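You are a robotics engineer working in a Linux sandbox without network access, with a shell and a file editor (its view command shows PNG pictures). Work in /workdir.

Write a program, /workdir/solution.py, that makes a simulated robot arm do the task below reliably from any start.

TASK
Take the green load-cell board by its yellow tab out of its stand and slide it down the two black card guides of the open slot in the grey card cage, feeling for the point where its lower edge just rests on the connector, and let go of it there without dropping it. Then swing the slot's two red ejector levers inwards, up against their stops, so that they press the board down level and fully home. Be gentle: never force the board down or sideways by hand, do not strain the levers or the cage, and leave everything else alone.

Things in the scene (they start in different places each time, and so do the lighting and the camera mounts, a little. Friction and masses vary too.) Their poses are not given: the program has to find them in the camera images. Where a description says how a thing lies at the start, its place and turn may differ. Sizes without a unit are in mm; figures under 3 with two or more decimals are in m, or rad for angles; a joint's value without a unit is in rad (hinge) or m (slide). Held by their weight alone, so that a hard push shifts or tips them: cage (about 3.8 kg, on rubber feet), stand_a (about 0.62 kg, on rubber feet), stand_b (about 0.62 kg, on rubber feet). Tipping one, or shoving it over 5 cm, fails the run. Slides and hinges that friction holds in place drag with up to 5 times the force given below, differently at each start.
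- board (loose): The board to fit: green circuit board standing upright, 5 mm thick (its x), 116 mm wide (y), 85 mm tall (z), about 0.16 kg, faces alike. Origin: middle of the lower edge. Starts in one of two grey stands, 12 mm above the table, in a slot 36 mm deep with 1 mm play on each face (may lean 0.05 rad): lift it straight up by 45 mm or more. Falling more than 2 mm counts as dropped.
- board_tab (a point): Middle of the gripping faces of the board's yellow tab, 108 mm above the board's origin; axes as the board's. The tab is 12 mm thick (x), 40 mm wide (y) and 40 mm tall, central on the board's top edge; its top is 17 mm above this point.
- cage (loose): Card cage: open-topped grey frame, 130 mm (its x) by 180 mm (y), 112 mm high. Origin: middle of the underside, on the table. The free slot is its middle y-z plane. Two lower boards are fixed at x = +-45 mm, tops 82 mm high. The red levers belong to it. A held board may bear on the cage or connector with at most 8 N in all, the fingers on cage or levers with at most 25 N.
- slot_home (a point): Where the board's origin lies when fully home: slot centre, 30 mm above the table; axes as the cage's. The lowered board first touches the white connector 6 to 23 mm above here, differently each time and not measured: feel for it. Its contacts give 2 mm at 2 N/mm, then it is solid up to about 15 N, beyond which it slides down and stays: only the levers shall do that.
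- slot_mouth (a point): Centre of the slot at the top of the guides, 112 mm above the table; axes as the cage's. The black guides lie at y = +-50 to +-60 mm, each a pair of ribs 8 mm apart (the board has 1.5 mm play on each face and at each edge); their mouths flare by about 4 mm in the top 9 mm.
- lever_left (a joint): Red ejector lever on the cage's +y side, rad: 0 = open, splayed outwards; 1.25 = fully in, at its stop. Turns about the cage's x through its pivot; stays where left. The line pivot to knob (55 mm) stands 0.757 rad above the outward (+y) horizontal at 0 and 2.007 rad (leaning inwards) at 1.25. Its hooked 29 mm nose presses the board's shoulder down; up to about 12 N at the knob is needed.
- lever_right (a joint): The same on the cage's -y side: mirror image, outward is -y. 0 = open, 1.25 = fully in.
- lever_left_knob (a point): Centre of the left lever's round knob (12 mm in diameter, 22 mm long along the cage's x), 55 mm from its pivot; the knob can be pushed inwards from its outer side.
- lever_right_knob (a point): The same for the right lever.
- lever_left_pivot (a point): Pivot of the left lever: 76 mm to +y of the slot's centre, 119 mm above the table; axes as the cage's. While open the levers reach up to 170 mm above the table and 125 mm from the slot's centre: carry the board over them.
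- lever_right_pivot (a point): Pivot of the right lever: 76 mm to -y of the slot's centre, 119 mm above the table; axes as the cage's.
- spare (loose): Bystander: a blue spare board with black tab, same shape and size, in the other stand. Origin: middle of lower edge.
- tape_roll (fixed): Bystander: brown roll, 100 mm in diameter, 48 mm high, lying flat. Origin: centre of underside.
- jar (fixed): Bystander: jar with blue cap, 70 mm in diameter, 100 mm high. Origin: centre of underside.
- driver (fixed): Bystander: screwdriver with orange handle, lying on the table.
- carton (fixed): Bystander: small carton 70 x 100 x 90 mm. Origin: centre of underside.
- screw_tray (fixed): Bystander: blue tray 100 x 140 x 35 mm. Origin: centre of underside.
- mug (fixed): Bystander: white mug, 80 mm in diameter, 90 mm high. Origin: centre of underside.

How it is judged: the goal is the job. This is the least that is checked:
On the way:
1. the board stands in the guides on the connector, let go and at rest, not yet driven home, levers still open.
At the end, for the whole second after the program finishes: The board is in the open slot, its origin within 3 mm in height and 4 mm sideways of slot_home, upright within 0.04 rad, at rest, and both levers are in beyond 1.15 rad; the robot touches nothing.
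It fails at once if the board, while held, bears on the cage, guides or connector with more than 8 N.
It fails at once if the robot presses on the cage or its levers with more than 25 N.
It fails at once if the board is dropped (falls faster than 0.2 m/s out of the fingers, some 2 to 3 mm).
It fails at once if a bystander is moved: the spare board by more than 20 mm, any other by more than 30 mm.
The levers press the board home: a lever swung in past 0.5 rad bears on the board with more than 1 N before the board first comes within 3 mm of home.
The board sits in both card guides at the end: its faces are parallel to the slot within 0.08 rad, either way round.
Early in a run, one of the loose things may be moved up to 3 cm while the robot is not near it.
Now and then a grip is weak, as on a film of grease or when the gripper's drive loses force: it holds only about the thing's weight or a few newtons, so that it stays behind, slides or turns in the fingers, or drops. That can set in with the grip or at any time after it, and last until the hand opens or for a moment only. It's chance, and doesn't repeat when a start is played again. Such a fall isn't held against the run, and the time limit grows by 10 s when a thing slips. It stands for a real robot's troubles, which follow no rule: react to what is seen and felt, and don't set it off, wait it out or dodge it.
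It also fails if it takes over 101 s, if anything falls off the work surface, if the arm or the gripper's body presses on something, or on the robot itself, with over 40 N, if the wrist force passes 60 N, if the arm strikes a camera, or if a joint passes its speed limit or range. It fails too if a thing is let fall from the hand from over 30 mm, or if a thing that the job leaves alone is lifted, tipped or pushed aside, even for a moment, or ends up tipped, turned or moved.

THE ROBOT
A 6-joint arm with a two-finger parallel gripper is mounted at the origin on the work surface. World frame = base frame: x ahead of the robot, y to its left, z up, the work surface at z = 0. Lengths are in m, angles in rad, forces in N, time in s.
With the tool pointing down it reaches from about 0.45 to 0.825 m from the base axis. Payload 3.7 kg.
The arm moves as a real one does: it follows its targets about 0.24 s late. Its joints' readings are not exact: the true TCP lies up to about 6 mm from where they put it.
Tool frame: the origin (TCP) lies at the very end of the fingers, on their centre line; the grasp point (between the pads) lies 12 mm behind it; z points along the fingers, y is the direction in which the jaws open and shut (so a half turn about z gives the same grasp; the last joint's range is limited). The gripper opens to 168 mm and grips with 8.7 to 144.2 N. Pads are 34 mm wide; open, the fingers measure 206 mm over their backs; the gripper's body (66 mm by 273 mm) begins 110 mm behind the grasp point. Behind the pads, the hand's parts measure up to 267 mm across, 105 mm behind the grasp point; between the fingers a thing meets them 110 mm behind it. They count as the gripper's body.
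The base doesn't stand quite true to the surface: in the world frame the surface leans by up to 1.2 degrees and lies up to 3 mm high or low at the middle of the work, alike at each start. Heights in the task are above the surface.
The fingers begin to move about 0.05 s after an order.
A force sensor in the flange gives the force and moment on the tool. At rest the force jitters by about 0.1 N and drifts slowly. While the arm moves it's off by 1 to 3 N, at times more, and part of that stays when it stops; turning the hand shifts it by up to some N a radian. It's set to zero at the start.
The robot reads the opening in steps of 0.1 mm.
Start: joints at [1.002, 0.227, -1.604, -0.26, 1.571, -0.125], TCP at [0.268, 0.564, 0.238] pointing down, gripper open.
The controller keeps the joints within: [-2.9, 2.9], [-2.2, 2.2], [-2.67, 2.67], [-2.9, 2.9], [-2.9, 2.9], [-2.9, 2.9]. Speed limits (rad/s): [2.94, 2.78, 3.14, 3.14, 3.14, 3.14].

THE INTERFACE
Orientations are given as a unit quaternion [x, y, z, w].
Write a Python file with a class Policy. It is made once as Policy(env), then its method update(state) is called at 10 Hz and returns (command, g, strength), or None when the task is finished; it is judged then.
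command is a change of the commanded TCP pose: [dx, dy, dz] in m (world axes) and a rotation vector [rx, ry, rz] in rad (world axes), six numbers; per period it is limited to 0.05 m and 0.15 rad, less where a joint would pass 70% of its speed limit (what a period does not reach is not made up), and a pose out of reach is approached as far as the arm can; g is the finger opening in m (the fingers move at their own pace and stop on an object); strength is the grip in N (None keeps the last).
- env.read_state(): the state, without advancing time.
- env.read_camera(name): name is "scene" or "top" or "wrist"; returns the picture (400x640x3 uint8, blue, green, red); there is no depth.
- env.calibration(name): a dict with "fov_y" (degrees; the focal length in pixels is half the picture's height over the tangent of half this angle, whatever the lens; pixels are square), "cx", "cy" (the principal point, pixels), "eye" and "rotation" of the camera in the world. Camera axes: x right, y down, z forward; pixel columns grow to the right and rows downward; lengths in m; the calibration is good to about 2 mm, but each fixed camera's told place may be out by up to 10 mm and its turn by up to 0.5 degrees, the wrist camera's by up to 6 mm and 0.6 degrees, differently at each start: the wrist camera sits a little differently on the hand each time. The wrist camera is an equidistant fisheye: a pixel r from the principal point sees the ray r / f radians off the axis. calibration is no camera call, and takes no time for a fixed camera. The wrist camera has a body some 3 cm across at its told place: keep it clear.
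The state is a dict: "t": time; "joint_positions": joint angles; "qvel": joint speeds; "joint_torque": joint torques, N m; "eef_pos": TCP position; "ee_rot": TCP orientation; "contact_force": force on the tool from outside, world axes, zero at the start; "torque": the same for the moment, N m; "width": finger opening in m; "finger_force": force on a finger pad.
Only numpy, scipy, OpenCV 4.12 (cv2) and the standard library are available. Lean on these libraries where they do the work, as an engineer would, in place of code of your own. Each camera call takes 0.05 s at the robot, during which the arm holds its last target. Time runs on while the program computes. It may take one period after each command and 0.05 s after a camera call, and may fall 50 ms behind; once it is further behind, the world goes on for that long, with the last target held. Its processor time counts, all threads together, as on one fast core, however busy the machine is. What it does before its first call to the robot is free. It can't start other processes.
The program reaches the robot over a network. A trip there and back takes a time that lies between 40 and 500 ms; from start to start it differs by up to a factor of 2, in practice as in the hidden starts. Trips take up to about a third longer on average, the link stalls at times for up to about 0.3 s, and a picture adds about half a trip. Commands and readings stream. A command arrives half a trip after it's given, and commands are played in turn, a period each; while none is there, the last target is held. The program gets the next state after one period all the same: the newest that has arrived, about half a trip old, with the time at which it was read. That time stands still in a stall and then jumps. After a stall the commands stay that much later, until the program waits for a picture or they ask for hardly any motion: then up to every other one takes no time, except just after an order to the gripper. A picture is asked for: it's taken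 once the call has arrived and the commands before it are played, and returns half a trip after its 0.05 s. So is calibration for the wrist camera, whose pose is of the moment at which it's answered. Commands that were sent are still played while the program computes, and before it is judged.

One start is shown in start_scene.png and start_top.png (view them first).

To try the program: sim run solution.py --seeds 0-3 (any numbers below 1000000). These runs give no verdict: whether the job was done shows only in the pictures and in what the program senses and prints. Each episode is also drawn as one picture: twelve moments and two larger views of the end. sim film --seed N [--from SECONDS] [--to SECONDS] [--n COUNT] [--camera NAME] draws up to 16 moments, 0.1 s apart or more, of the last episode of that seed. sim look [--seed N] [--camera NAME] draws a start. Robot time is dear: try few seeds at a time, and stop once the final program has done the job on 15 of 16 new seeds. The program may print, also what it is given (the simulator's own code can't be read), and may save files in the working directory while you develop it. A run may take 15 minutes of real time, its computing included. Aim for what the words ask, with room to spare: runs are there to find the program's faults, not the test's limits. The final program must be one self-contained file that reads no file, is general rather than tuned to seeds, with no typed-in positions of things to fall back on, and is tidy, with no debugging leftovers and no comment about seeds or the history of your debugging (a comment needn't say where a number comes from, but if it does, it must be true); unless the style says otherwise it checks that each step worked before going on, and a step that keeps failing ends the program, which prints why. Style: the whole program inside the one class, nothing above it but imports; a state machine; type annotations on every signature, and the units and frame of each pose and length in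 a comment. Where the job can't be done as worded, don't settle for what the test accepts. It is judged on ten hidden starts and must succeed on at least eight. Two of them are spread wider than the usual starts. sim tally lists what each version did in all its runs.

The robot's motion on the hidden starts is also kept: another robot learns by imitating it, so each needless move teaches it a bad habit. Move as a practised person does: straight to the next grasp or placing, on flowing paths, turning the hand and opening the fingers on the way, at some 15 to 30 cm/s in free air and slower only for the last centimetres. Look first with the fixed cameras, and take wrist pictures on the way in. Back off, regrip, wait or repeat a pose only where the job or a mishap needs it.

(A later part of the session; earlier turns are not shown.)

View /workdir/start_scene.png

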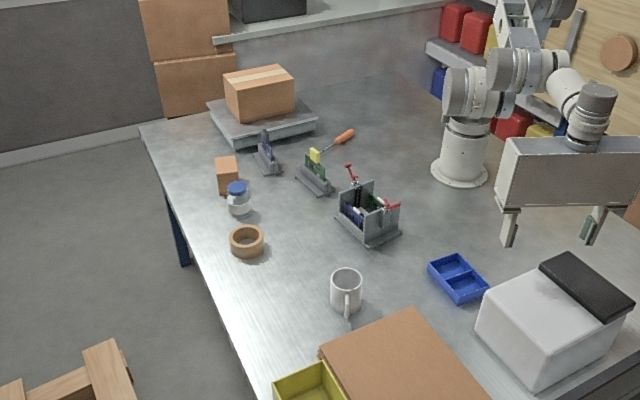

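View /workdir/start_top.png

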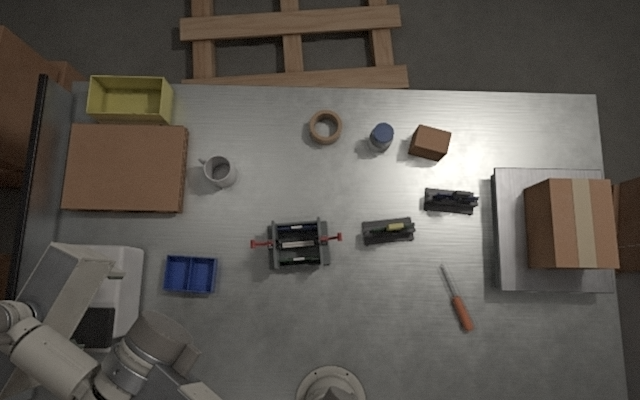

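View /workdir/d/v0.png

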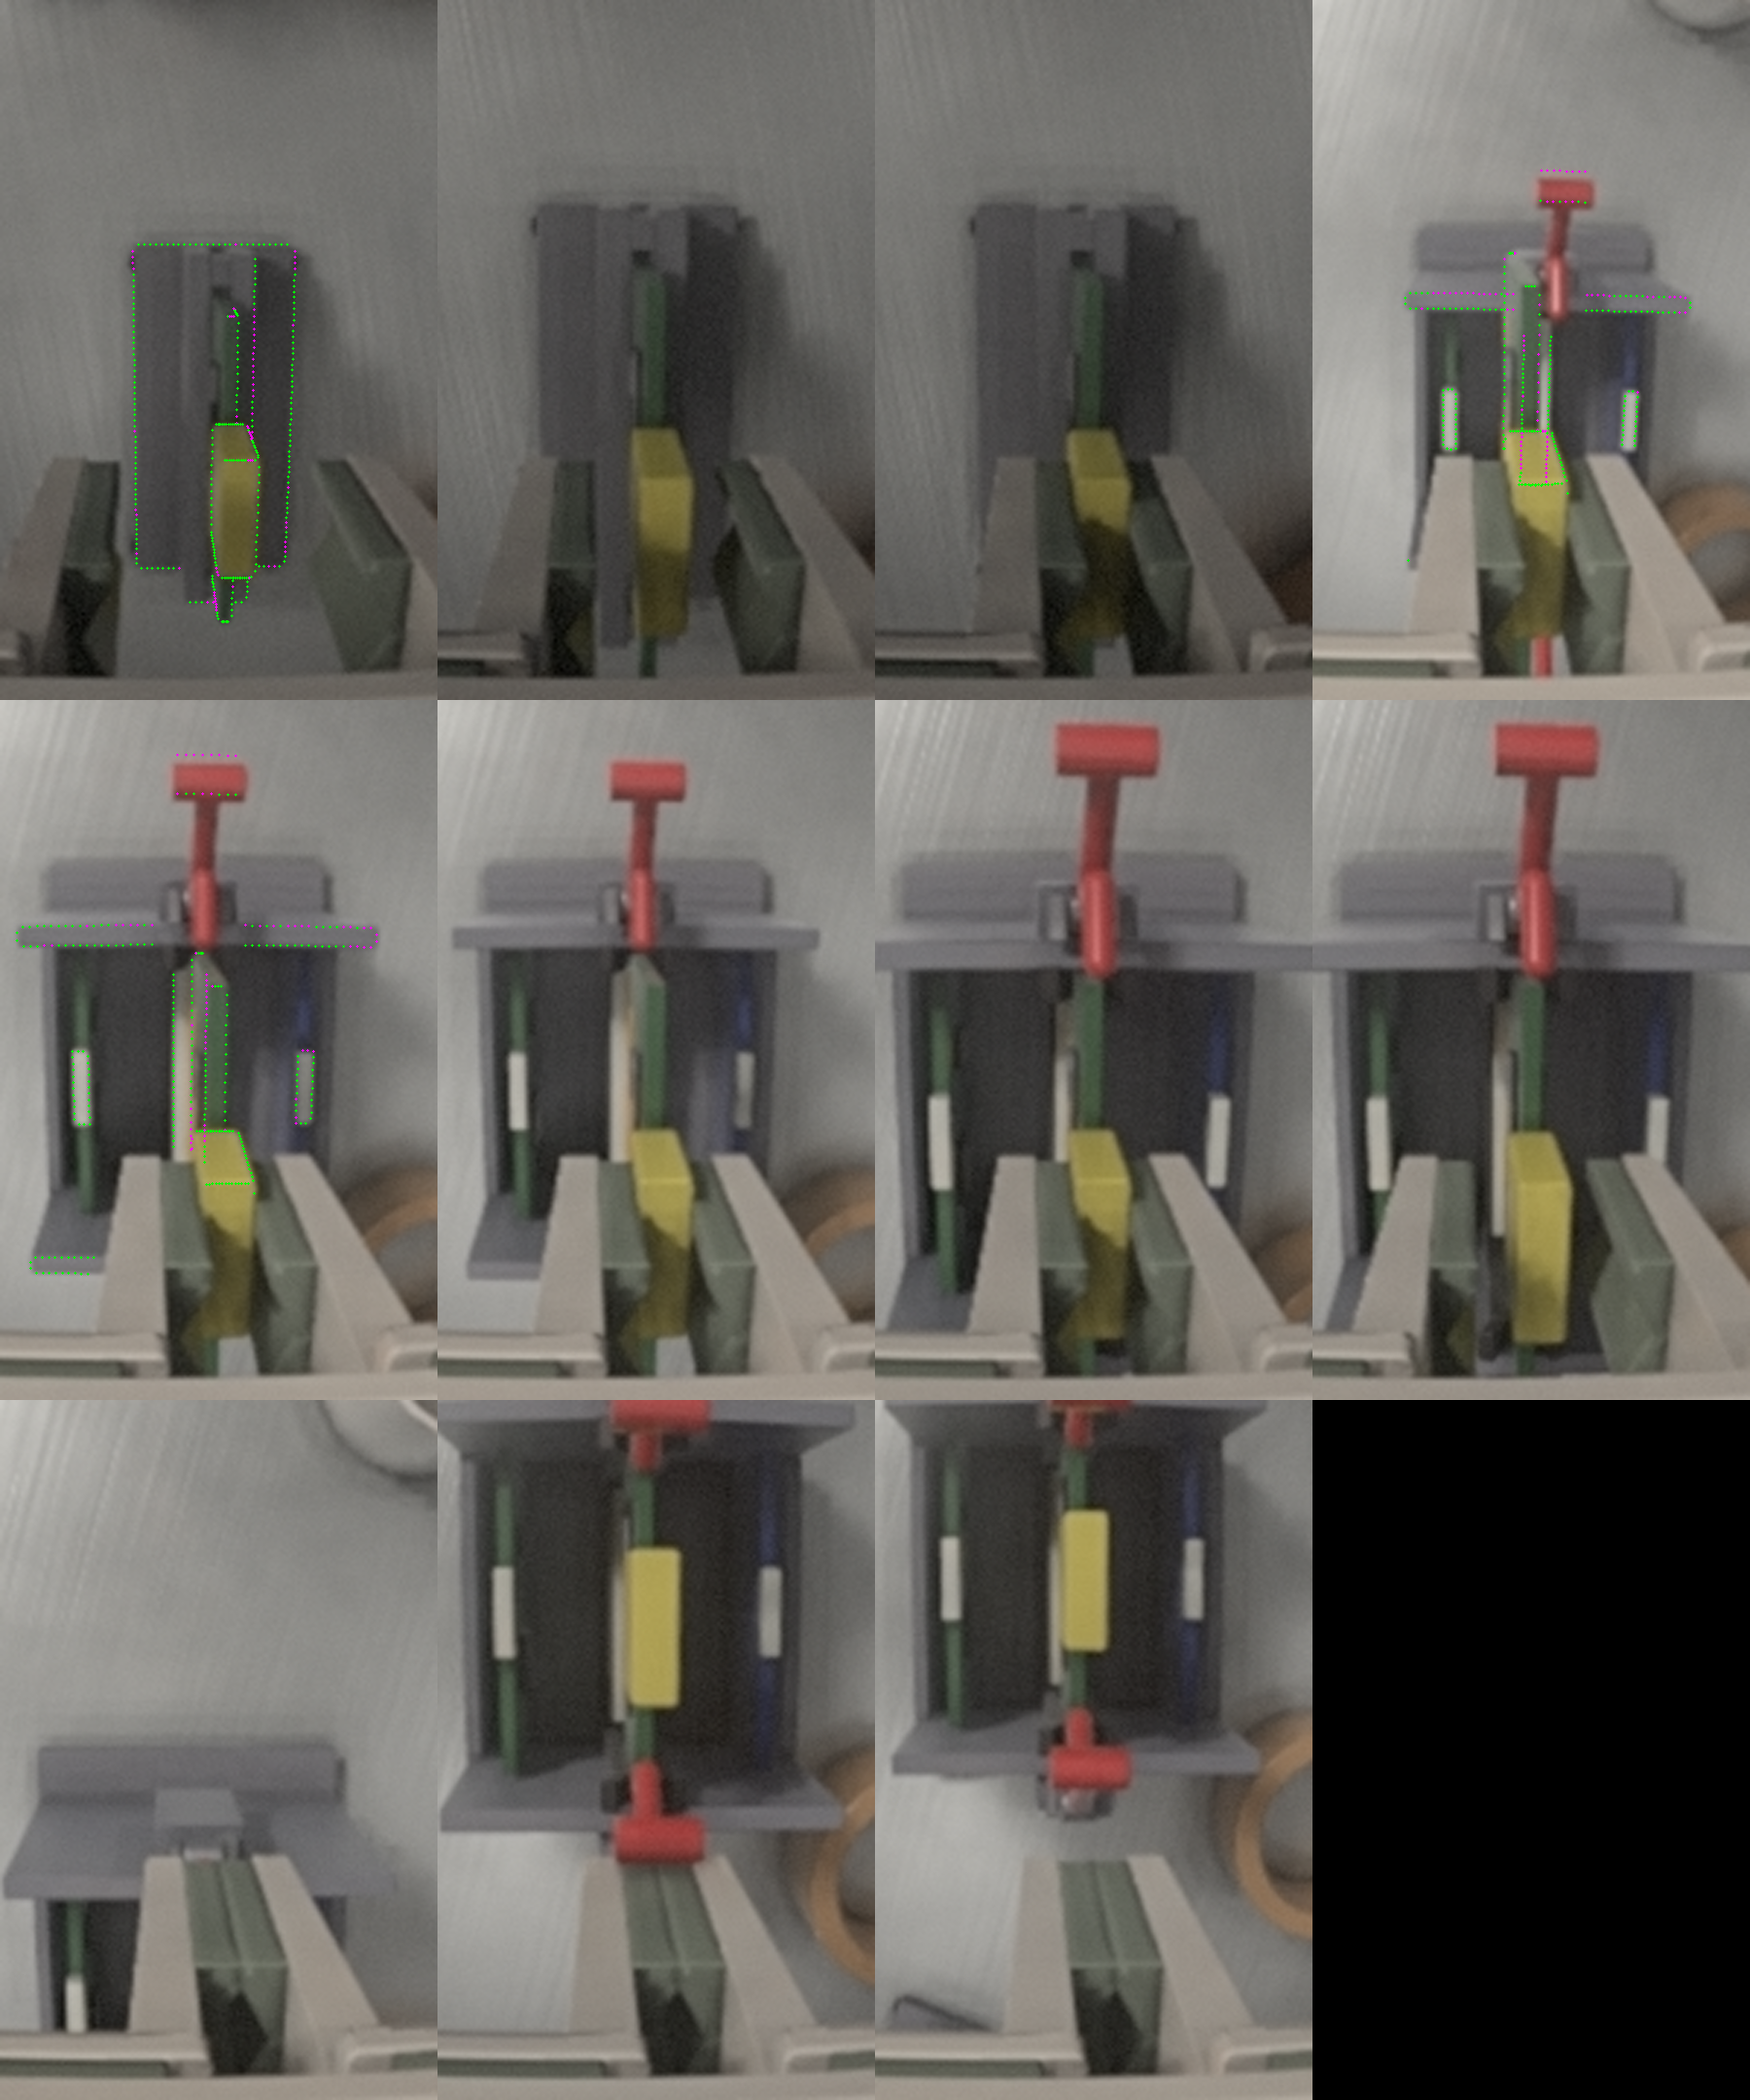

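```bash
cd /workdir; python3 an.py 1 23.5 37.8 | cut -c1-150 | sed 's/insert tcp//'; python3 an.py 1 6 8.4 | cut -c1-150
```

View /workdir/pics/film_6_1.png

```text
23.51  [  0.29  -0.13 139.87] lead [-0.35 -0.36 -1.96] bz 49.4 F [ 2.11  1.87 -0.88] T [ 1.86 -0.28 -2.19] w 11.9 15.0
23.61  [  0.27  -0.11 139.56] lead [-0.33 -0.38 -1.94] bz 49.1 F [ 2.08  1.96 -1.03] T [ 2.41  0.07 -2.23] w 11.9 15.0
23.70  [  0.26  -0.13 139.27] lead [-0.32 -0.36 -1.96] bz 48.8 F [ 2.18  2.06 -1.24] T [ 1.05 -1.8  -2.3 ] w 11.9 15.0
23.80  [  0.27  -0.16 139.  ] lead [-0.33 -0.33 -1.98] bz 48.5 F [ 2.15  1.74 -1.06] T [ 1.2  -0.94 -2.86] w 11.9 15.0
23.91  [  0.26  -0.16 138.65] lead [-0.33 -0.33 -1.94] bz 48.2 F [ 2.03  1.8  -1.05] T [ 1.5  -0.15 -2.48] w 11.9 15.0
24.00  [  0.29  -0.17 138.42] lead [-0.35 -0.32 -2.01] bz 47.9 F [ 2.21  2.25 -0.57] T [ 4.61  3.72 -1.84] w 11.9 15.0
24.11  [  0.32  -0.19 138.16] lead [-0.39 -0.3  -2.05] bz 47.7 F [ 1.81  1.8  -0.38] T [ 5.5   6.87 -2.08] w 11.9 15.0
24.21  [  0.37  -0.16 137.9 ] lead [-0.43 -0.33 -1.79] bz 47.4 F [1.6  1.68 0.38] T [ 6.11  8.58 -2.15] w 11.9 15.0
24.31  [  0.39  -0.17 137.63] lead [-0.45 -0.32 -1.51] bz 47.1 F [1.7  1.63 0.85] T [ 5.53 11.1  -0.71] w 11.9 15.0
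24.41  [  0.41  -0.19 137.36] lead [-0.47 -0.3  -1.24] bz 46.9 F [1.48 1.87 1.12] T [ 7.29 14.55 -1.04] w 11.9 15.0
24.51  [  0.4   -0.22 137.09] lead [-0.46 -0.27 -0.98] bz 46.6 F [1.73 1.81 1.62] T [ 6.06 13.98 -1.56] w 11.9 15.0
24.60  [  0.39  -0.19 136.92] lead [-0.46 -0.3  -0.81] bz 46.4 F [1.44 1.76 1.92] T [ 5.8  13.62 -1.53] w 11.9 15.0
24.71  [  0.39  -0.18 136.87] lead [-0.46 -0.31 -0.76] bz 46.4 F [1.57 1.72 1.93] T [ 5.82 10.88 -1.29] w 11.9 15.0
24.81  [  0.36  -0.19 136.82] lead [-0.43 -0.3  -0.71] bz 46.3 F [2.   1.67 2.36] T [ 3.78  7.46 -1.53] w 11.9 15.0
24.90  [  0.36  -0.17 136.79] lead [-0.42 -0.32 -0.68] bz 46.3 F [1.82 1.79 2.09] T [1.66 3.26 0.05] w 11.9 15.0
25.01  [  0.36  -0.2  136.77] lead [-0.42 -0.28 -0.66] bz 46.3 F [2.26 1.36 2.42] T [ 0.02 -1.37 -1.73] w 11.9 15.0
25.33  [  0.35  -0.16 136.74] lead [-0.41 -0.33 -0.62] bz 46.3 F [2.45 1.47 2.59] T [ -2.73 -11.49  -1.51] w 11.9 15.0
25.43  [  0.17  -0.14 136.49] lead [-0.24 -0.35 -0.38] bz 46.0 F [1.92 1.7  0.78] T [ 1.59  0.27 -1.92] w 19.4 0.0
25.52  [  0.07  -0.09 136.31] lead [-0.13 -0.37  2.82] bz 45.8 F [2.03 1.84 0.41] T [ 1.32 -1.09 -1.58] w 28.2 0.0
25.80  [  0.08  -0.1  136.33] lead [-0.12 -0.24 17.87] bz 45.9 F [2.11 1.86 0.53] T [ 1.44 -0.81 -3.17] w 30.0 0.0
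25.90  [  0.06  -0.14 136.29] lead [-0.08 -0.01 40.62] bz 45.8 F [2.23 1.9  0.77] T [ 0.63 -2.31 -2.33] w 30.0 0.0
25.99  [ -0.95   0.05 136.  ] lead [ 0.94 -0.08 55.98] bz 45.5 F [ 1.86  1.42 -0.79] T [ 1.72  0.07 -4.36] w 30.0 0.0
26.10  [ -1.77   0.08 142.13] lead [ 1.77 -0.08 52.87] bz 51.6 F [ 3.1   1.69 -2.96] T [-0.37  1.36 -2.56] w 30.0 0.0
26.20  [ -0.75  -0.23 157.47] lead [ 0.85  1.14 37.53] bz 67.0 F [ 2.9   1.98 -1.5 ] T [-0.54 -2.6  -2.03] w 30.0 0.0
26.30  [  0.69  -0.38 175.39] lead [ 0.01  6.9  19.61] bz 84.9 F [2.27 1.12 0.67] T [-0.19 -2.79 -2.78] w 30.0 0.0
26.39  [  1.42  -0.41 187.2 ] lead [ 0.48 19.84  7.82] bz 96.7 F [1.34 1.4  0.94] T [-1.24 -2.69 -2.55] w 24.7 0.0
26.49  [  0.95  -0.05 192.31] lead [ 2.32 40.03  2.72] bz 101.8 F [ 1.8   1.32 -0.13] T [-5.91 -1.12 -2.32] w 10.6 0.0
26.60  [  0.35   2.31 193.14] lead [ 3.72 63.84  1.89] bz 102.7 F [ 1.85  0.57 -0.92] T [-15.79   0.71  -2.66] w 1.2 0.0
26.70  [  0.98   9.82 193.86] lead [ 2.8  83.83  1.17] bz 103.4 F [ 0.6  -0.19 -0.23] T [-19.72   0.79  -1.74] w 0.4 0.0
26.80  [  2.39  23.99 194.96] lead [ 0.2  93.38  0.07] bz 104.5 F [ 0.65 -0.9   0.76] T [-19.16  -1.65  -3.26] w 0.4 0.0
26.80  [  2.39  23.99 194.96] lead [ -1.16 110.17   0.05] bz 104.5 F [ 0.65 -0.9   0.76] T [-19.16  -1.65  -3.26] w 0.4 0.0
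27.00  [  4.36  68.53 195.71] lead [-4.05 74.64 -0.71] bz 105.2 F [2.26 3.48 1.42] T [22.42 -4.11 -2.28] w 0.4 0.0
27.10  [  4.15  85.83 195.53] lead [-4.14 60.06 -3.23] bz 105.0 F [1.07 1.76 0.09] T [10.1  -0.75 -1.65] w 0.4 0.0
27.20  [  3.85  99.12 195.57] lead [ -3.85  46.88 -16.21] bz 105.1 F [2.21 0.18 0.49] T [-10.66  -2.44  -2.91] w 0.4 0.0
27.30  [  3.09 115.12 195.58] lead [ -3.09  30.88 -35.41] bz 105.1 F [1.78 1.37 0.46] T [ 2.73 -2.63 -2.33] w 0.4 0.0
27.40  [  1.95 129.87 195.48] lead [ -1.95  16.13 -47.96] bz 105.0 F [2.2  3.12 0.67] T [16.02 -2.25 -2.32] w 0.4 0.0
27.50  [  1.27 139.28 194.72] lead [ -1.27   6.72 -49.72] bz 104.2 F [1.15 2.28 1.35] T [14.65  2.96 -3.15] w 0.4 0.0
27.59  [  2.12 143.15 191.13] lead [ -2.12   2.85 -46.13] bz 100.6 F [2.31 2.19 2.56] T [ 9.02 -2.36 -2.2 ] w 0.4 0.0
27.69  [  1.81 144.55 179.38] lead [ -1.81   1.45 -34.38] bz 88.9 F [2.2  1.36 1.75] T [ 3.58 -1.92 -1.63] w 0.4 0.0
27.80  [  0.67 144.99 162.99] lead [ -0.67   1.01 -17.99] bz 72.5 F [ 0.59  0.99 -0.48] T [ 0.99 -3.11 -2.69] w 0.4 0.0
27.89  [ -0.23 145.2  152.59] lead [ 0.23  0.8  -7.59] bz 62.1 F [ 1.96  1.86 -1.93] T [-1.01 -2.19 -2.33] w 0.4 0.0
28.00  [ -0.07 145.57 147.72] lead [ 0.07  0.43 -2.72] bz 57.2 F [ 1.81  1.31 -0.2 ] T [ 1.25 -1.86 -2.22] w 0.4 0.0
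28.09  [  0.55 145.88 147.3 ] lead [-0.55  0.12 -2.3 ] bz 56.8 F [2.26 1.5  0.6 ] T [ 1.39 -2.71 -2.56] w 0.4 0.0
28.20  [  0.85 146.16 147.25] lead [-0.85 -0.16 -2.25] bz 56.8 F [2.16 1.69 0.41] T [-0.19 -1.86 -3.41] w 0.4 0.0
28.30  [  0.72 146.28 146.74] lead [-0.72 -4.76 -4.86] bz 56.3 F [2.3  1.31 0.23] T [ 0.33 -1.27 -3.41] w 0.4 0.0
28.35  [  0.59 146.31 146.42] lead [-0.59 -5.85 -3.28] bz 55.9 F [2.37 1.23 0.32] T [ 0.89 -1.69 -3.36] w 0.4 0.0
28.49  [  0.48 146.28 145.86] lead [-0.48 -6.92 -1.49] bz 55.4 F [2.19 0.99 0.76] T [ 0.23 -0.46 -1.63] w 0.4 0.0
28.59  [  0.46 145.69 144.99] lead [-0.46 -7.47  0.73] bz 54.5 F [2.04 1.79 0.86] T [ 5.78 -2.08 -2.66] w 0.4 0.0
28.70  [  0.02 143.45 143.54] lead [-0.02 -6.41  3.57] bz 53.1 F [ 1.67  1.59 -0.76] T [-1.74 -0.22 -2.65] w 0.4 0.0
28.80  [  0.18 141.4  143.47] lead [-0.18 -5.57  4.99] bz 53.0 F [ 2.15  2.01 -0.01] T [-2.01 -1.46 -2.37] w 0.4 0.0
28.89  [  0.16 140.   143.95] lead [-0.16 -5.4   5.83] bz 53.5 F [2.15 2.02 0.1 ] T [-1.22 -2.5  -1.17] w 0.4 0.0
28.99  [ -0.36 138.77 144.88] lead [ 0.36 -5.45  6.18] bz 54.4 F [ 2.18  2.18 -0.32] T [ 0.12 -0.13 -1.58] w 0.4 0.0
29.10  [ -0.23 137.63 146.81] lead [ 0.23 -5.62  5.5 ] bz 56.3 F [ 2.34  4.69 -3.  ] T [70.7   0.41 -2.4 ] w 0.4 1.3
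29.20  [ -0.19 136.61 148.23] lead [ 0.19 -5.93  5.29] bz 57.8 F [ 1.7   4.73 -2.91] T [71.64  7.2  -1.4 ] w 0.4 1.2
29.29  [ -0.07 135.43 149.59] lead [ 0.07 -6.12  5.09] bz 59.1 F [ 0.66  4.41 -2.77] T [72.05 19.29 -2.35] w 0.4 1.3
29.40  [  0.05 133.95 151.13] lead [-0.05 -6.03  4.67] bz 60.7 F [ 0.7   5.16 -2.98] T [72.88 27.47 -2.46] w 0.4 1.3
29.50  [  0.18 132.61 152.53] lead [-0.18 -6.1   4.35] bz 62.0 F [ 0.9   4.94 -2.78] T [73.14 27.24 -3.46] w 0.4 1.3
29.60  [  0.23 131.26 153.8 ] lead [-0.23 -6.19  4.12] bz 63.3 F [ 1.62  4.46 -2.61] T [72.62 23.61 -3.41] w 0.4 1.3
29.70  [  0.3  129.88 155.04] lead [-0.3  -6.27  3.87] bz 64.6 F [ 1.54  4.68 -3.03] T [75.4  18.74 -2.78] w 0.4 1.3
29.80  [  0.34 128.47 156.21] lead [-0.34 -6.35  3.65] bz 65.7 F [ 0.87  4.49 -3.13] T [74.03 17.02 -4.19] w 0.4 1.3
29.90  [  0.35 127.06 157.33] lead [-0.35 -6.45  3.44] bz 66.8 F [ 1.54  4.45 -3.23] T [72.28 12.94 -2.61] w 0.4 1.3
30.00  [  0.36 125.63 158.34] lead [-0.36 -6.54  3.28] bz 67.9 F [ 1.95  4.71 -3.07] T [73.45  8.18 -2.14] w 0.4 1.3
30.09  [  0.34 124.3  159.23] lead [-0.34 -6.76  3.2 ] bz 68.8 F [ 1.41  4.88 -2.75] T [76.22  5.54 -1.35] w 0.4 1.3
30.20  [  0.37 122.65 160.31] lead [-0.37 -6.67  2.89] bz 69.8 F [ 1.59  4.98 -3.29] T [75.14  2.93 -1.88] w 0.4 1.3
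30.30  [  0.35 121.1  161.2 ] lead [-0.35 -6.7   2.72] bz 70.7 F [ 2.11  5.15 -2.78] T [76.56  1.1  -1.42] w 0.4 1.3
30.40  [  0.34 119.55 162.06] lead [-0.34 -6.74  2.53] bz 71.6 F [ 2.48  5.44 -3.1 ] T [78.23 -1.37 -2.43] w 0.4 1.3
30.49  [  0.34 118.13 162.83] lead [-0.34 -6.92  2.39] bz 72.3 F [ 2.81  5.21 -3.43] T [78.87 -1.76 -3.09] w 0.4 1.4
30.59  [  0.32 116.56 163.55] lead [-0.32 -6.97  2.25] bz 73.1 F [ 2.4   4.78 -2.91] T [79.76 -3.13 -2.05] w 0.4 1.4
30.70  [  0.32 114.86 164.35] lead [-0.32 -6.9   1.97] bz 73.9 F [ 1.95  5.24 -3.1 ] T [81.58 -3.8  -1.24] w 0.4 1.4
30.80  [  0.33 113.28 165.03] lead [-0.33 -6.95  1.77] bz 74.5 F [ 2.02  4.71 -2.32] T [82.36 -5.19 -1.52] w 0.4 1.4
30.89  [  0.33 111.82 165.61] lead [-0.33 -7.12  1.61] bz 75.1 F [ 2.04  5.11 -2.35] T [85.61 -4.19 -1.92] w 0.4 1.5
31.00  [  0.31 110.12 166.19] lead [-0.31 -7.06  1.41] bz 75.7 F [ 2.35  4.99 -3.32] T [ 98.1  -10.65  -0.86] w 0.4 1.7
31.10  [  0.27 108.54 166.69] lead [-0.27 -7.14  1.25] bz 76.2 F [ 2.93  5.84 -4.33] T [111.62 -15.55  -1.39] w 0.4 1.9
31.19  [  0.22 107.13 167.04] lead [-0.22 -7.37  1.17] bz 76.6 F [ 3.03  7.81 -4.86] T [158.89 -29.28  -0.4 ] w 0.4 2.7
31.30  [  0.13 105.89 167.39] lead [-0.13 -7.78  1.05] bz 76.9 F [ 3.67  9.22 -5.92] T [212.17 -53.11   0.15] w 0.4 3.6
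31.39  [  0.08 104.69 167.65] lead [-0.08 -8.23  0.98] bz 77.2 F [ 3.86  9.93 -6.04] T [221.65 -62.73   1.08] w 0.4 3.8
31.49  [  0.07 103.15 167.94] lead [-0.07 -8.33  0.83] bz 77.5 F [ 4.    9.84 -6.94] T [226.99 -69.3    0.85] w 0.4 3.9
31.60  [  0.05 101.43 168.2 ] lead [-0.05 -8.26  0.49] bz 77.7 F [ 3.91 10.21 -7.49] T [232.28 -70.52   1.5 ] w 0.4 4.0
31.70  [  0.07  99.84 168.46] lead [-0.07 -8.3   0.03] bz 78.0 F [ 3.28 10.42 -7.12] T [239.74 -61.58   0.49] w 0.4 4.1
31.80  [  0.09  98.3  168.68] lead [-0.09 -8.4  -0.44] bz 78.2 F [ 3.35 10.79 -7.94] T [245.53 -52.46   1.31] w 0.4 4.2
31.89  [  0.14  96.86 168.8 ] lead [-0.14 -8.58 -0.85] bz 78.3 F [ 2.99 11.1  -8.47] T [250.75 -34.45  -0.15] w 0.4 4.2
32.00  [  0.24  95.15 168.87] lead [-0.24 -8.49 -1.27] bz 78.4 F [ 1.63 11.18 -7.78] T [259.52   1.58  -1.44] w 0.4 4.4
32.10  [  0.3   93.62 168.87] lead [-0.3  -8.56 -1.67] bz 78.4 F [ 1.25 11.47 -7.57] T [264.77  11.42  -2.21] w 0.4 4.5
32.20  [  0.28  92.   168.8 ] lead [-0.28 -8.53 -2.04] bz 78.3 F [ 1.49 11.32 -5.83] T [268.25  -1.85  -1.22] w 0.4 4.6
32.30  [  0.31  90.44 168.62] lead [-0.31 -7.28 -1.95] bz 78.1 F [ 1.16 11.47 -4.53] T [271.76  14.57  -3.41] w 0.4 4.7
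32.40  [  0.4   88.84 168.48] lead [-0.4  -6.   -1.91] bz 78.0 F [ 0.73 11.84 -4.21] T [272.97  31.65  -3.11] w 0.4 4.8
32.50  [  0.45  87.28 168.25] lead [-0.45 -4.76 -1.78] bz 77.8 F [ 0.01 11.92 -3.27] T [273.66  42.71  -3.65] w 0.4 4.8
32.60  [  0.44  86.12 168.05] lead [-0.44 -3.91 -1.68] bz 77.6 F [-0.   11.48 -3.63] T [273.79  44.1   -2.6 ] w 0.4 4.8
32.69  [  0.47  85.44 167.99] lead [-0.47 -3.54 -1.71] bz 77.5 F [-0.22 11.63 -3.28] T [275.73  44.33  -4.12] w 0.4 4.8
32.80  [  0.47  84.98 167.89] lead [-0.47 -3.4  -1.72] bz 77.4 F [-0.1  12.11 -3.07] T [276.63  46.71  -2.37] w 0.4 4.9
32.90  [  0.46  84.62 167.8 ] lead [-0.46 -3.35 -1.74] bz 77.3 F [ 0.07 12.12 -3.22] T [277.2   46.98  -3.55] w 0.4 4.9
32.99  [  0.47  84.34 167.75] lead [-0.47 -3.38 -1.79] bz 77.3 F [-0.26 12.25 -3.01] T [279.38  47.48  -3.24] w 0.4 4.9
33.10  [  0.48  84.   167.71] lead [-0.48 -3.35 -1.86] bz 77.2 F [-0.38 12.08 -3.4 ] T [281.45  48.18  -3.12] w 0.4 4.9
33.20  [  0.48  83.67 167.63] lead [-0.48 -3.33 -1.89] bz 77.1 F [-0.2  11.83 -3.25] T [282.45  48.47  -3.44] w 0.4 4.9
33.30  [  0.48  83.43 167.58] lead [-0.48 -3.4  -1.96] bz 77.1 F [-0.03 12.05 -3.14] T [282.12  49.86  -3.83] w 0.4 5.0
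33.40  [  0.47  83.12 167.49] lead [-0.47 -3.4  -1.98] bz 77.0 F [-0.47 11.98 -3.62] T [284.49  50.49  -4.34] w 0.4 5.0
33.50  [  0.49  82.83 167.45] lead [-0.49 -3.42 -2.06] bz 77.0 F [-0.32 12.17 -3.43] T [286.26  51.1   -3.54] w 0.4 5.0
33.60  [  0.48  82.55 167.39] lead [-0.48 -3.45 -2.12] bz 76.9 F [-0.62 12.29 -3.74] T [286.33  52.26  -2.86] w 0.4 5.0
33.70  [  0.52  82.24 167.37] lead [-0.52 -3.45 -2.22] bz 76.9 F [-0.3  12.54 -3.71] T [288.48  52.54  -3.23] w 0.4 5.1
33.80  [  0.51  81.96 167.3 ] lead [-0.51 -3.47 -2.27] bz 76.8 F [-0.12 12.25 -3.87] T [289.75  51.1   -4.46] w 0.4 5.1
33.89  [  0.51  81.71 167.24] lead [-0.51 -3.53 -2.33] bz 76.8 F [-0.31 12.23 -4.07] T [291.01  52.76  -3.67] w 0.4 5.1
34.00  [  0.52  81.36 167.12] lead [-0.52 -3.49 -2.34] bz 76.6 F [-0.33 11.92 -3.53] T [289.4   56.65  -3.98] w 0.4 5.1
34.10  [  0.53  81.07 167.02] lead [-0.53 -3.5  -2.37] bz 76.5 F [-0.62 12.31 -3.44] T [287.69  62.78  -4.25] w 0.4 5.1
34.20  [  0.57  80.71 166.97] lead [-0.57 -3.44 -2.44] bz 76.5 F [-0.89 12.14 -3.13] T [286.12  67.94  -4.36] w 0.4 5.0
34.30  [  0.58  80.41 166.85] lead [-0.58 -3.44 -2.46] bz 76.4 F [-1.08 11.99 -2.62] T [285.42  70.49  -4.13] w 0.4 5.0
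34.40  [  0.61  80.11 166.77] lead [-0.61 -3.44 -2.51] bz 76.3 F [-1.07 11.95 -2.81] T [283.69  75.7   -3.2 ] w 0.4 5.0
34.50  [  0.62  79.81 166.65] lead [-0.62 -3.45 -2.53] bz 76.2 F [-0.89 11.83 -2.05] T [283.03  80.46  -4.67] w 0.4 5.0
34.60  [  0.61  79.5  166.54] lead [-0.61 -3.44 -2.55] bz 76.1 F [-1.28 11.96 -1.69] T [281.79  85.65  -6.21] w 0.4 5.0
34.69  [  0.62  79.23 166.44] lead [-0.62 -3.47 -2.59] bz 76.0 F [-1.51 11.94 -1.46] T [280.25  88.62  -4.63] w 0.4 5.0
34.80  [  0.65  78.91 166.33] lead [-0.65 -3.44 -2.62] bz 75.9 F [-1.54 11.53 -1.38] T [279.69  91.62  -4.54] w 0.4 4.9
34.90  [  0.67  78.57 166.23] lead [-0.67 -3.41 -2.67] bz 75.8 F [-1.49 11.59 -1.27] T [277.42  95.97  -6.59] w 0.4 4.9
35.00  [  0.7   78.26 166.14] lead [-0.7  -3.39 -2.71] bz 75.7 F [-1.81 11.31 -0.65] T [276.09  99.9   -5.3 ] w 0.4 4.9
35.10  [  0.71  77.97 166.05] lead [-0.71 -3.4  -2.77] bz 75.6 F [-1.79 11.77 -0.33] T [274.38 103.22  -5.73] w 0.4 4.9
35.20  [  0.73  77.66 165.92] lead [-0.73 -3.38 -2.79] bz 75.4 F [-2.02 11.7  -0.32] T [273.44 107.83  -5.74] w 0.4 4.9
35.30  [  0.75  77.35 165.8 ] lead [-0.75 -3.37 -2.81] bz 75.3 F [-2.13 11.89 -0.05] T [270.76 112.69  -6.26] w 0.4 4.8
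35.40  [  0.76  77.05 165.69] lead [-0.76 -3.36 -2.86] bz 75.2 F [-2.41 11.83  0.02] T [269.62 115.24  -4.26] w 0.4 4.8
35.50  [  0.8   76.86 165.59] lead [-0.8  -3.46 -2.92] bz 75.1 F [-3.14 12.86  1.4 ] T [309.87 134.42  -6.09] w 0.4 5.6
35.60  [  0.84  76.81 165.54] lead [-0.84 -3.7  -3.02] bz 75.1 F [-3.79 13.7   2.4 ] T [325.68 152.57  -7.55] w 0.4 5.9
35.69  [  0.9   76.74 165.51] lead [-0.9  -3.63 -2.99] bz 75.0 F [-4.46 14.5   3.31] T [343.37 170.85  -9.15] w 0.4 6.2
35.79  [  0.97  76.69 165.51] lead [-0.97 -3.58 -2.98] bz 75.0 F [-5.33 15.06  4.51] T [361.3  190.75  -9.93] w 0.4 6.6
35.90  [  1.04  76.61 165.44] lead [-1.04 -3.5  -2.92] bz 75.0 F [-5.94 16.1   5.71] T [379.9  212.57 -10.7 ] w 0.4 7.0
35.99  [  1.07  76.57 165.42] lead [-1.07 -3.47 -2.9 ] bz 74.9 F [-6.46 16.15  6.35] T [388.74 222.89 -10.36] w 0.4 7.2
36.10  [  1.1   76.54 165.43] lead [-1.1  -2.92 -2.59] bz 75.0 F [-6.55 16.55  6.49] T [392.51 227.4  -10.8 ] w 0.4 7.2
36.37  [  1.12  76.56 165.4 ] lead [-1.1  -0.32 -0.9 ] bz 74.9 F [-6.35 16.37  6.03] T [394.5  211.38 -10.22] w 0.4 7.2
36.47  [  1.12  76.56 165.39] lead [-1.1   3.96  1.84] bz 74.9 F [-6.21 16.5   6.03] T [393.22 210.94 -11.  ] w 0.4 7.2
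36.57  [  1.11  76.54 165.39] lead [-1.11  7.34  6.25] bz 74.9 F [-5.92 16.47  6.12] T [393.48 212.17 -11.48] w 0.4 7.2
36.66  [  0.93  76.72 165.31] lead [-0.93  8.25 14.1 ] bz 74.8 F [-3.4  11.87  5.36] T [274.02 129.67  -6.49] w 0.4 5.1
36.77  [  0.34  77.31 165.89] lead [-0.34  7.69 22.52] bz 75.4 F [ 2.76  4.67 -3.14] T [ 84.69 -13.17  -0.75] w 0.4 1.4
36.86  [  0.31  78.51 168.4 ] lead [-0.31  6.49 25.53] bz 77.9 F [ 1.33  1.02 -1.16] T [-4.86 -0.72 -2.74] w 0.4 0.0
36.97  [  0.45  81.44 174.17] lead [-0.45  3.56 20.83] bz 83.7 F [1.37 2.54 0.08] T [ 3.46 -1.97 -2.48] w 0.4 0.0
37.07  [  0.58  83.28 181.5 ] lead [-0.46  1.06 13.5 ] bz 91.0 F [ 1.39  1.85 -0.52] T [ 4.05 -0.3  -3.56] w 0.4 0.0
37.17  [  0.96  84.23 188.82] lead [-0.11 -4.07  6.18] bz 98.3 F [2.25 2.36 0.33] T [ 0.48 -0.53 -2.55] w 0.4 0.0
37.27  [  1.01  84.57 193.26] lead [  1.46 -14.32   1.76] bz 102.8 F [1.52 2.06 0.69] T [ 0.18  0.06 -2.53] w 0.4 0.0
37.36  [  0.68  84.71 194.53] lead [  4.15 -30.96   0.51] bz 104.0 F [1.87 1.92 0.12] T [-0.58 -0.1  -2.96] w 0.4 0.0
37.46  [  0.64  83.82 194.98] lead [  6.71 -52.62   0.08] bz 104.5 F [ 2.31  2.87 -0.11] T [11.42  1.06 -2.05] w 0.4 0.0
37.57  [  1.77  78.14 195.92] lead [  7.54 -73.51  -0.84] bz 105.4 F [1.86 3.96 0.42] T [16.36  2.76 -1.7 ] w 0.4 0.0
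37.67  [  3.6   67.01 196.17] lead [  6.59 -90.02  -1.08] bz 105.7 F [1.87 3.99 0.33] T [17.38  1.18 -1.48] w 0.4 0.0
37.76  [  5.59  51.65 195.86] lead [   4.32 -102.45   -0.77] bz 105.4 F [ 2.6   3.14 -1.48] T [15.11  0.03 -2.41] w 0.4 0.0
6.07 grasp tcp [ -62.51 -322.76  134.01] lead [ -0.45  -0.76 -30.91] bz 43.0 F [ 1.48 -0.32  1.67] T [-1.18 -0.46  0.26] w 32.0 0.0
6.17 grasp tcp [ -62.49 -322.8   122.9 ] lead [ -0.47  -0.72 -20.27] bz 31.9 F [0.5  0.62 0.38] T [-0.24 -1.72  0.06] w 32.0 0.0
6.28 grasp tcp [ -62.72 -322.72  113.99] lead [ -0.24  -0.8  -11.36] bz 23.0 F [0.74 0.77 0.03] T [-0.97  0.04 -0.36] w 32.0 0.0
6.38 grasp tcp [ -62.83 -322.8   108.09] lead [-0.14 -0.72 -5.46] bz 17.1 F [ 0.31  1.13 -0.62] T [-0.55 -0.57 -0.36] w 32.0 0.0
6.47 grasp tcp [ -62.73 -323.03  105.35] lead [-0.24 -0.49 -2.72] bz 14.3 F [ 1.43  0.48 -0.37] T [ 0.08 -0.14 -0.99] w 32.0 0.0
6.58 grasp tcp [ -62.48 -323.26  104.58] lead [-0.49 -0.26 -1.95] bz 13.6 F [1.04 0.98 0.52] T [ 0.16 -0.46 -0.39] w 32.0 0.0
6.83 grasp tcp [ -62.42 -323.34  103.85] lead [-0.54 -0.18 -1.22] bz 12.8 F [1.18 0.88 0.53] T [ 0.84 -1.43 -0.52] w 32.0 0.0
6.93 grasp tcp [ -62.55 -323.3   103.49] lead [-0.41 -0.22 -0.86] bz 12.5 F [1.25 0.93 0.27] T [-1.13 -0.42 -0.92] w 25.7 0.0
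7.03 grasp tcp [ -62.56 -323.25  103.37] lead [-0.41 -0.27 -0.74] bz 12.4 F [ 1.95  0.07 -0.23] T [-20.27 -30.16  -2.03] w 12.6 0.9
7.13 carry tcp [ -62.58 -323.3   103.34] lead [-0.39 -0.22 -0.12] bz 12.3 F [1.13 1.19 1.75] T [17.6  12.11 -1.28] w 11.9 15.0
7.39 carry tcp [ -62.53 -323.32  103.37] lead [-0.43 -0.2   3.57] bz 12.4 F [0.86 1.27 3.1 ] T [25.27 20.02 -0.59] w 11.9 15.0
7.48 carry tcp [ -62.53 -323.29  103.34] lead [-0.43 -0.2  12.41] bz 12.3 F [0.88 1.5  3.38] T [27.56 20.4  -1.34] w 11.9 15.0
7.59 carry tcp [ -62.56 -323.26  103.34] lead [-0.41 -0.21 27.05] bz 12.3 F [1.16 0.81 5.09] T [12.32  8.41 -2.23] w 11.9 15.0
7.69 carry tcp [ -63.52 -322.52  103.63] lead [ 0.56 -0.91 46.7 ] bz 12.6 F [ 2.64 -0.35 -2.88] T [-23.36 -54.28  -1.37] w 11.9 15.0
7.79 carry tcp [ -63.88 -322.24  108.18] lead [ 0.93 -1.15 65.6 ] bz 17.2 F [ 1.54 -0.48 -2.82] T [-25.32 -50.15  -1.84] w 11.9 15.0
7.89 carry tcp [ -63.61 -322.54  118.36] lead [ 0.66 -0.81 79.79] bz 27.4 F [ 0.96  0.79 -4.03] T [-2.09  0.91 -0.63] w 11.9 15.0
7.99 carry tcp [ -63.25 -322.9   133.49] lead [ 0.3  -0.41 88.99] bz 42.5 F [ 0.56  1.23 -1.67] T [-1.92 -0.37 -1.24] w 11.9 15.0
8.09 carry tcp [ -62.92 -323.26  152.8 ] lead [ 0.06  0.17 92.85] bz 61.8 F [ 0.65  1.06 -3.01] T [-1.    0.2   0.01] w 11.9 15.0
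8.19 carry tcp [ -62.46 -323.73  175.08] lead [ 0.69  2.94 89.93] bz 84.1 F [ 1.33  2.09 -3.36] T [-2.31 -0.48  0.48] w 11.9 15.0
8.28 carry tcp [ -62.28 -323.97  196.04] lead [ 3.62  9.79 82.92] bz 105.0 F [-0.02  1.64 -1.35] T [-1.44  0.79 -0.82] w 11.9 15.0
8.39 carry tcp [ -62.22 -324.17  221.07] lead [ 9.   22.05 66.04] bz 130.1 F [ 0.69  0.1  -1.33] T [-4.45  3.33 -0.37] w 11.9 15.0
```

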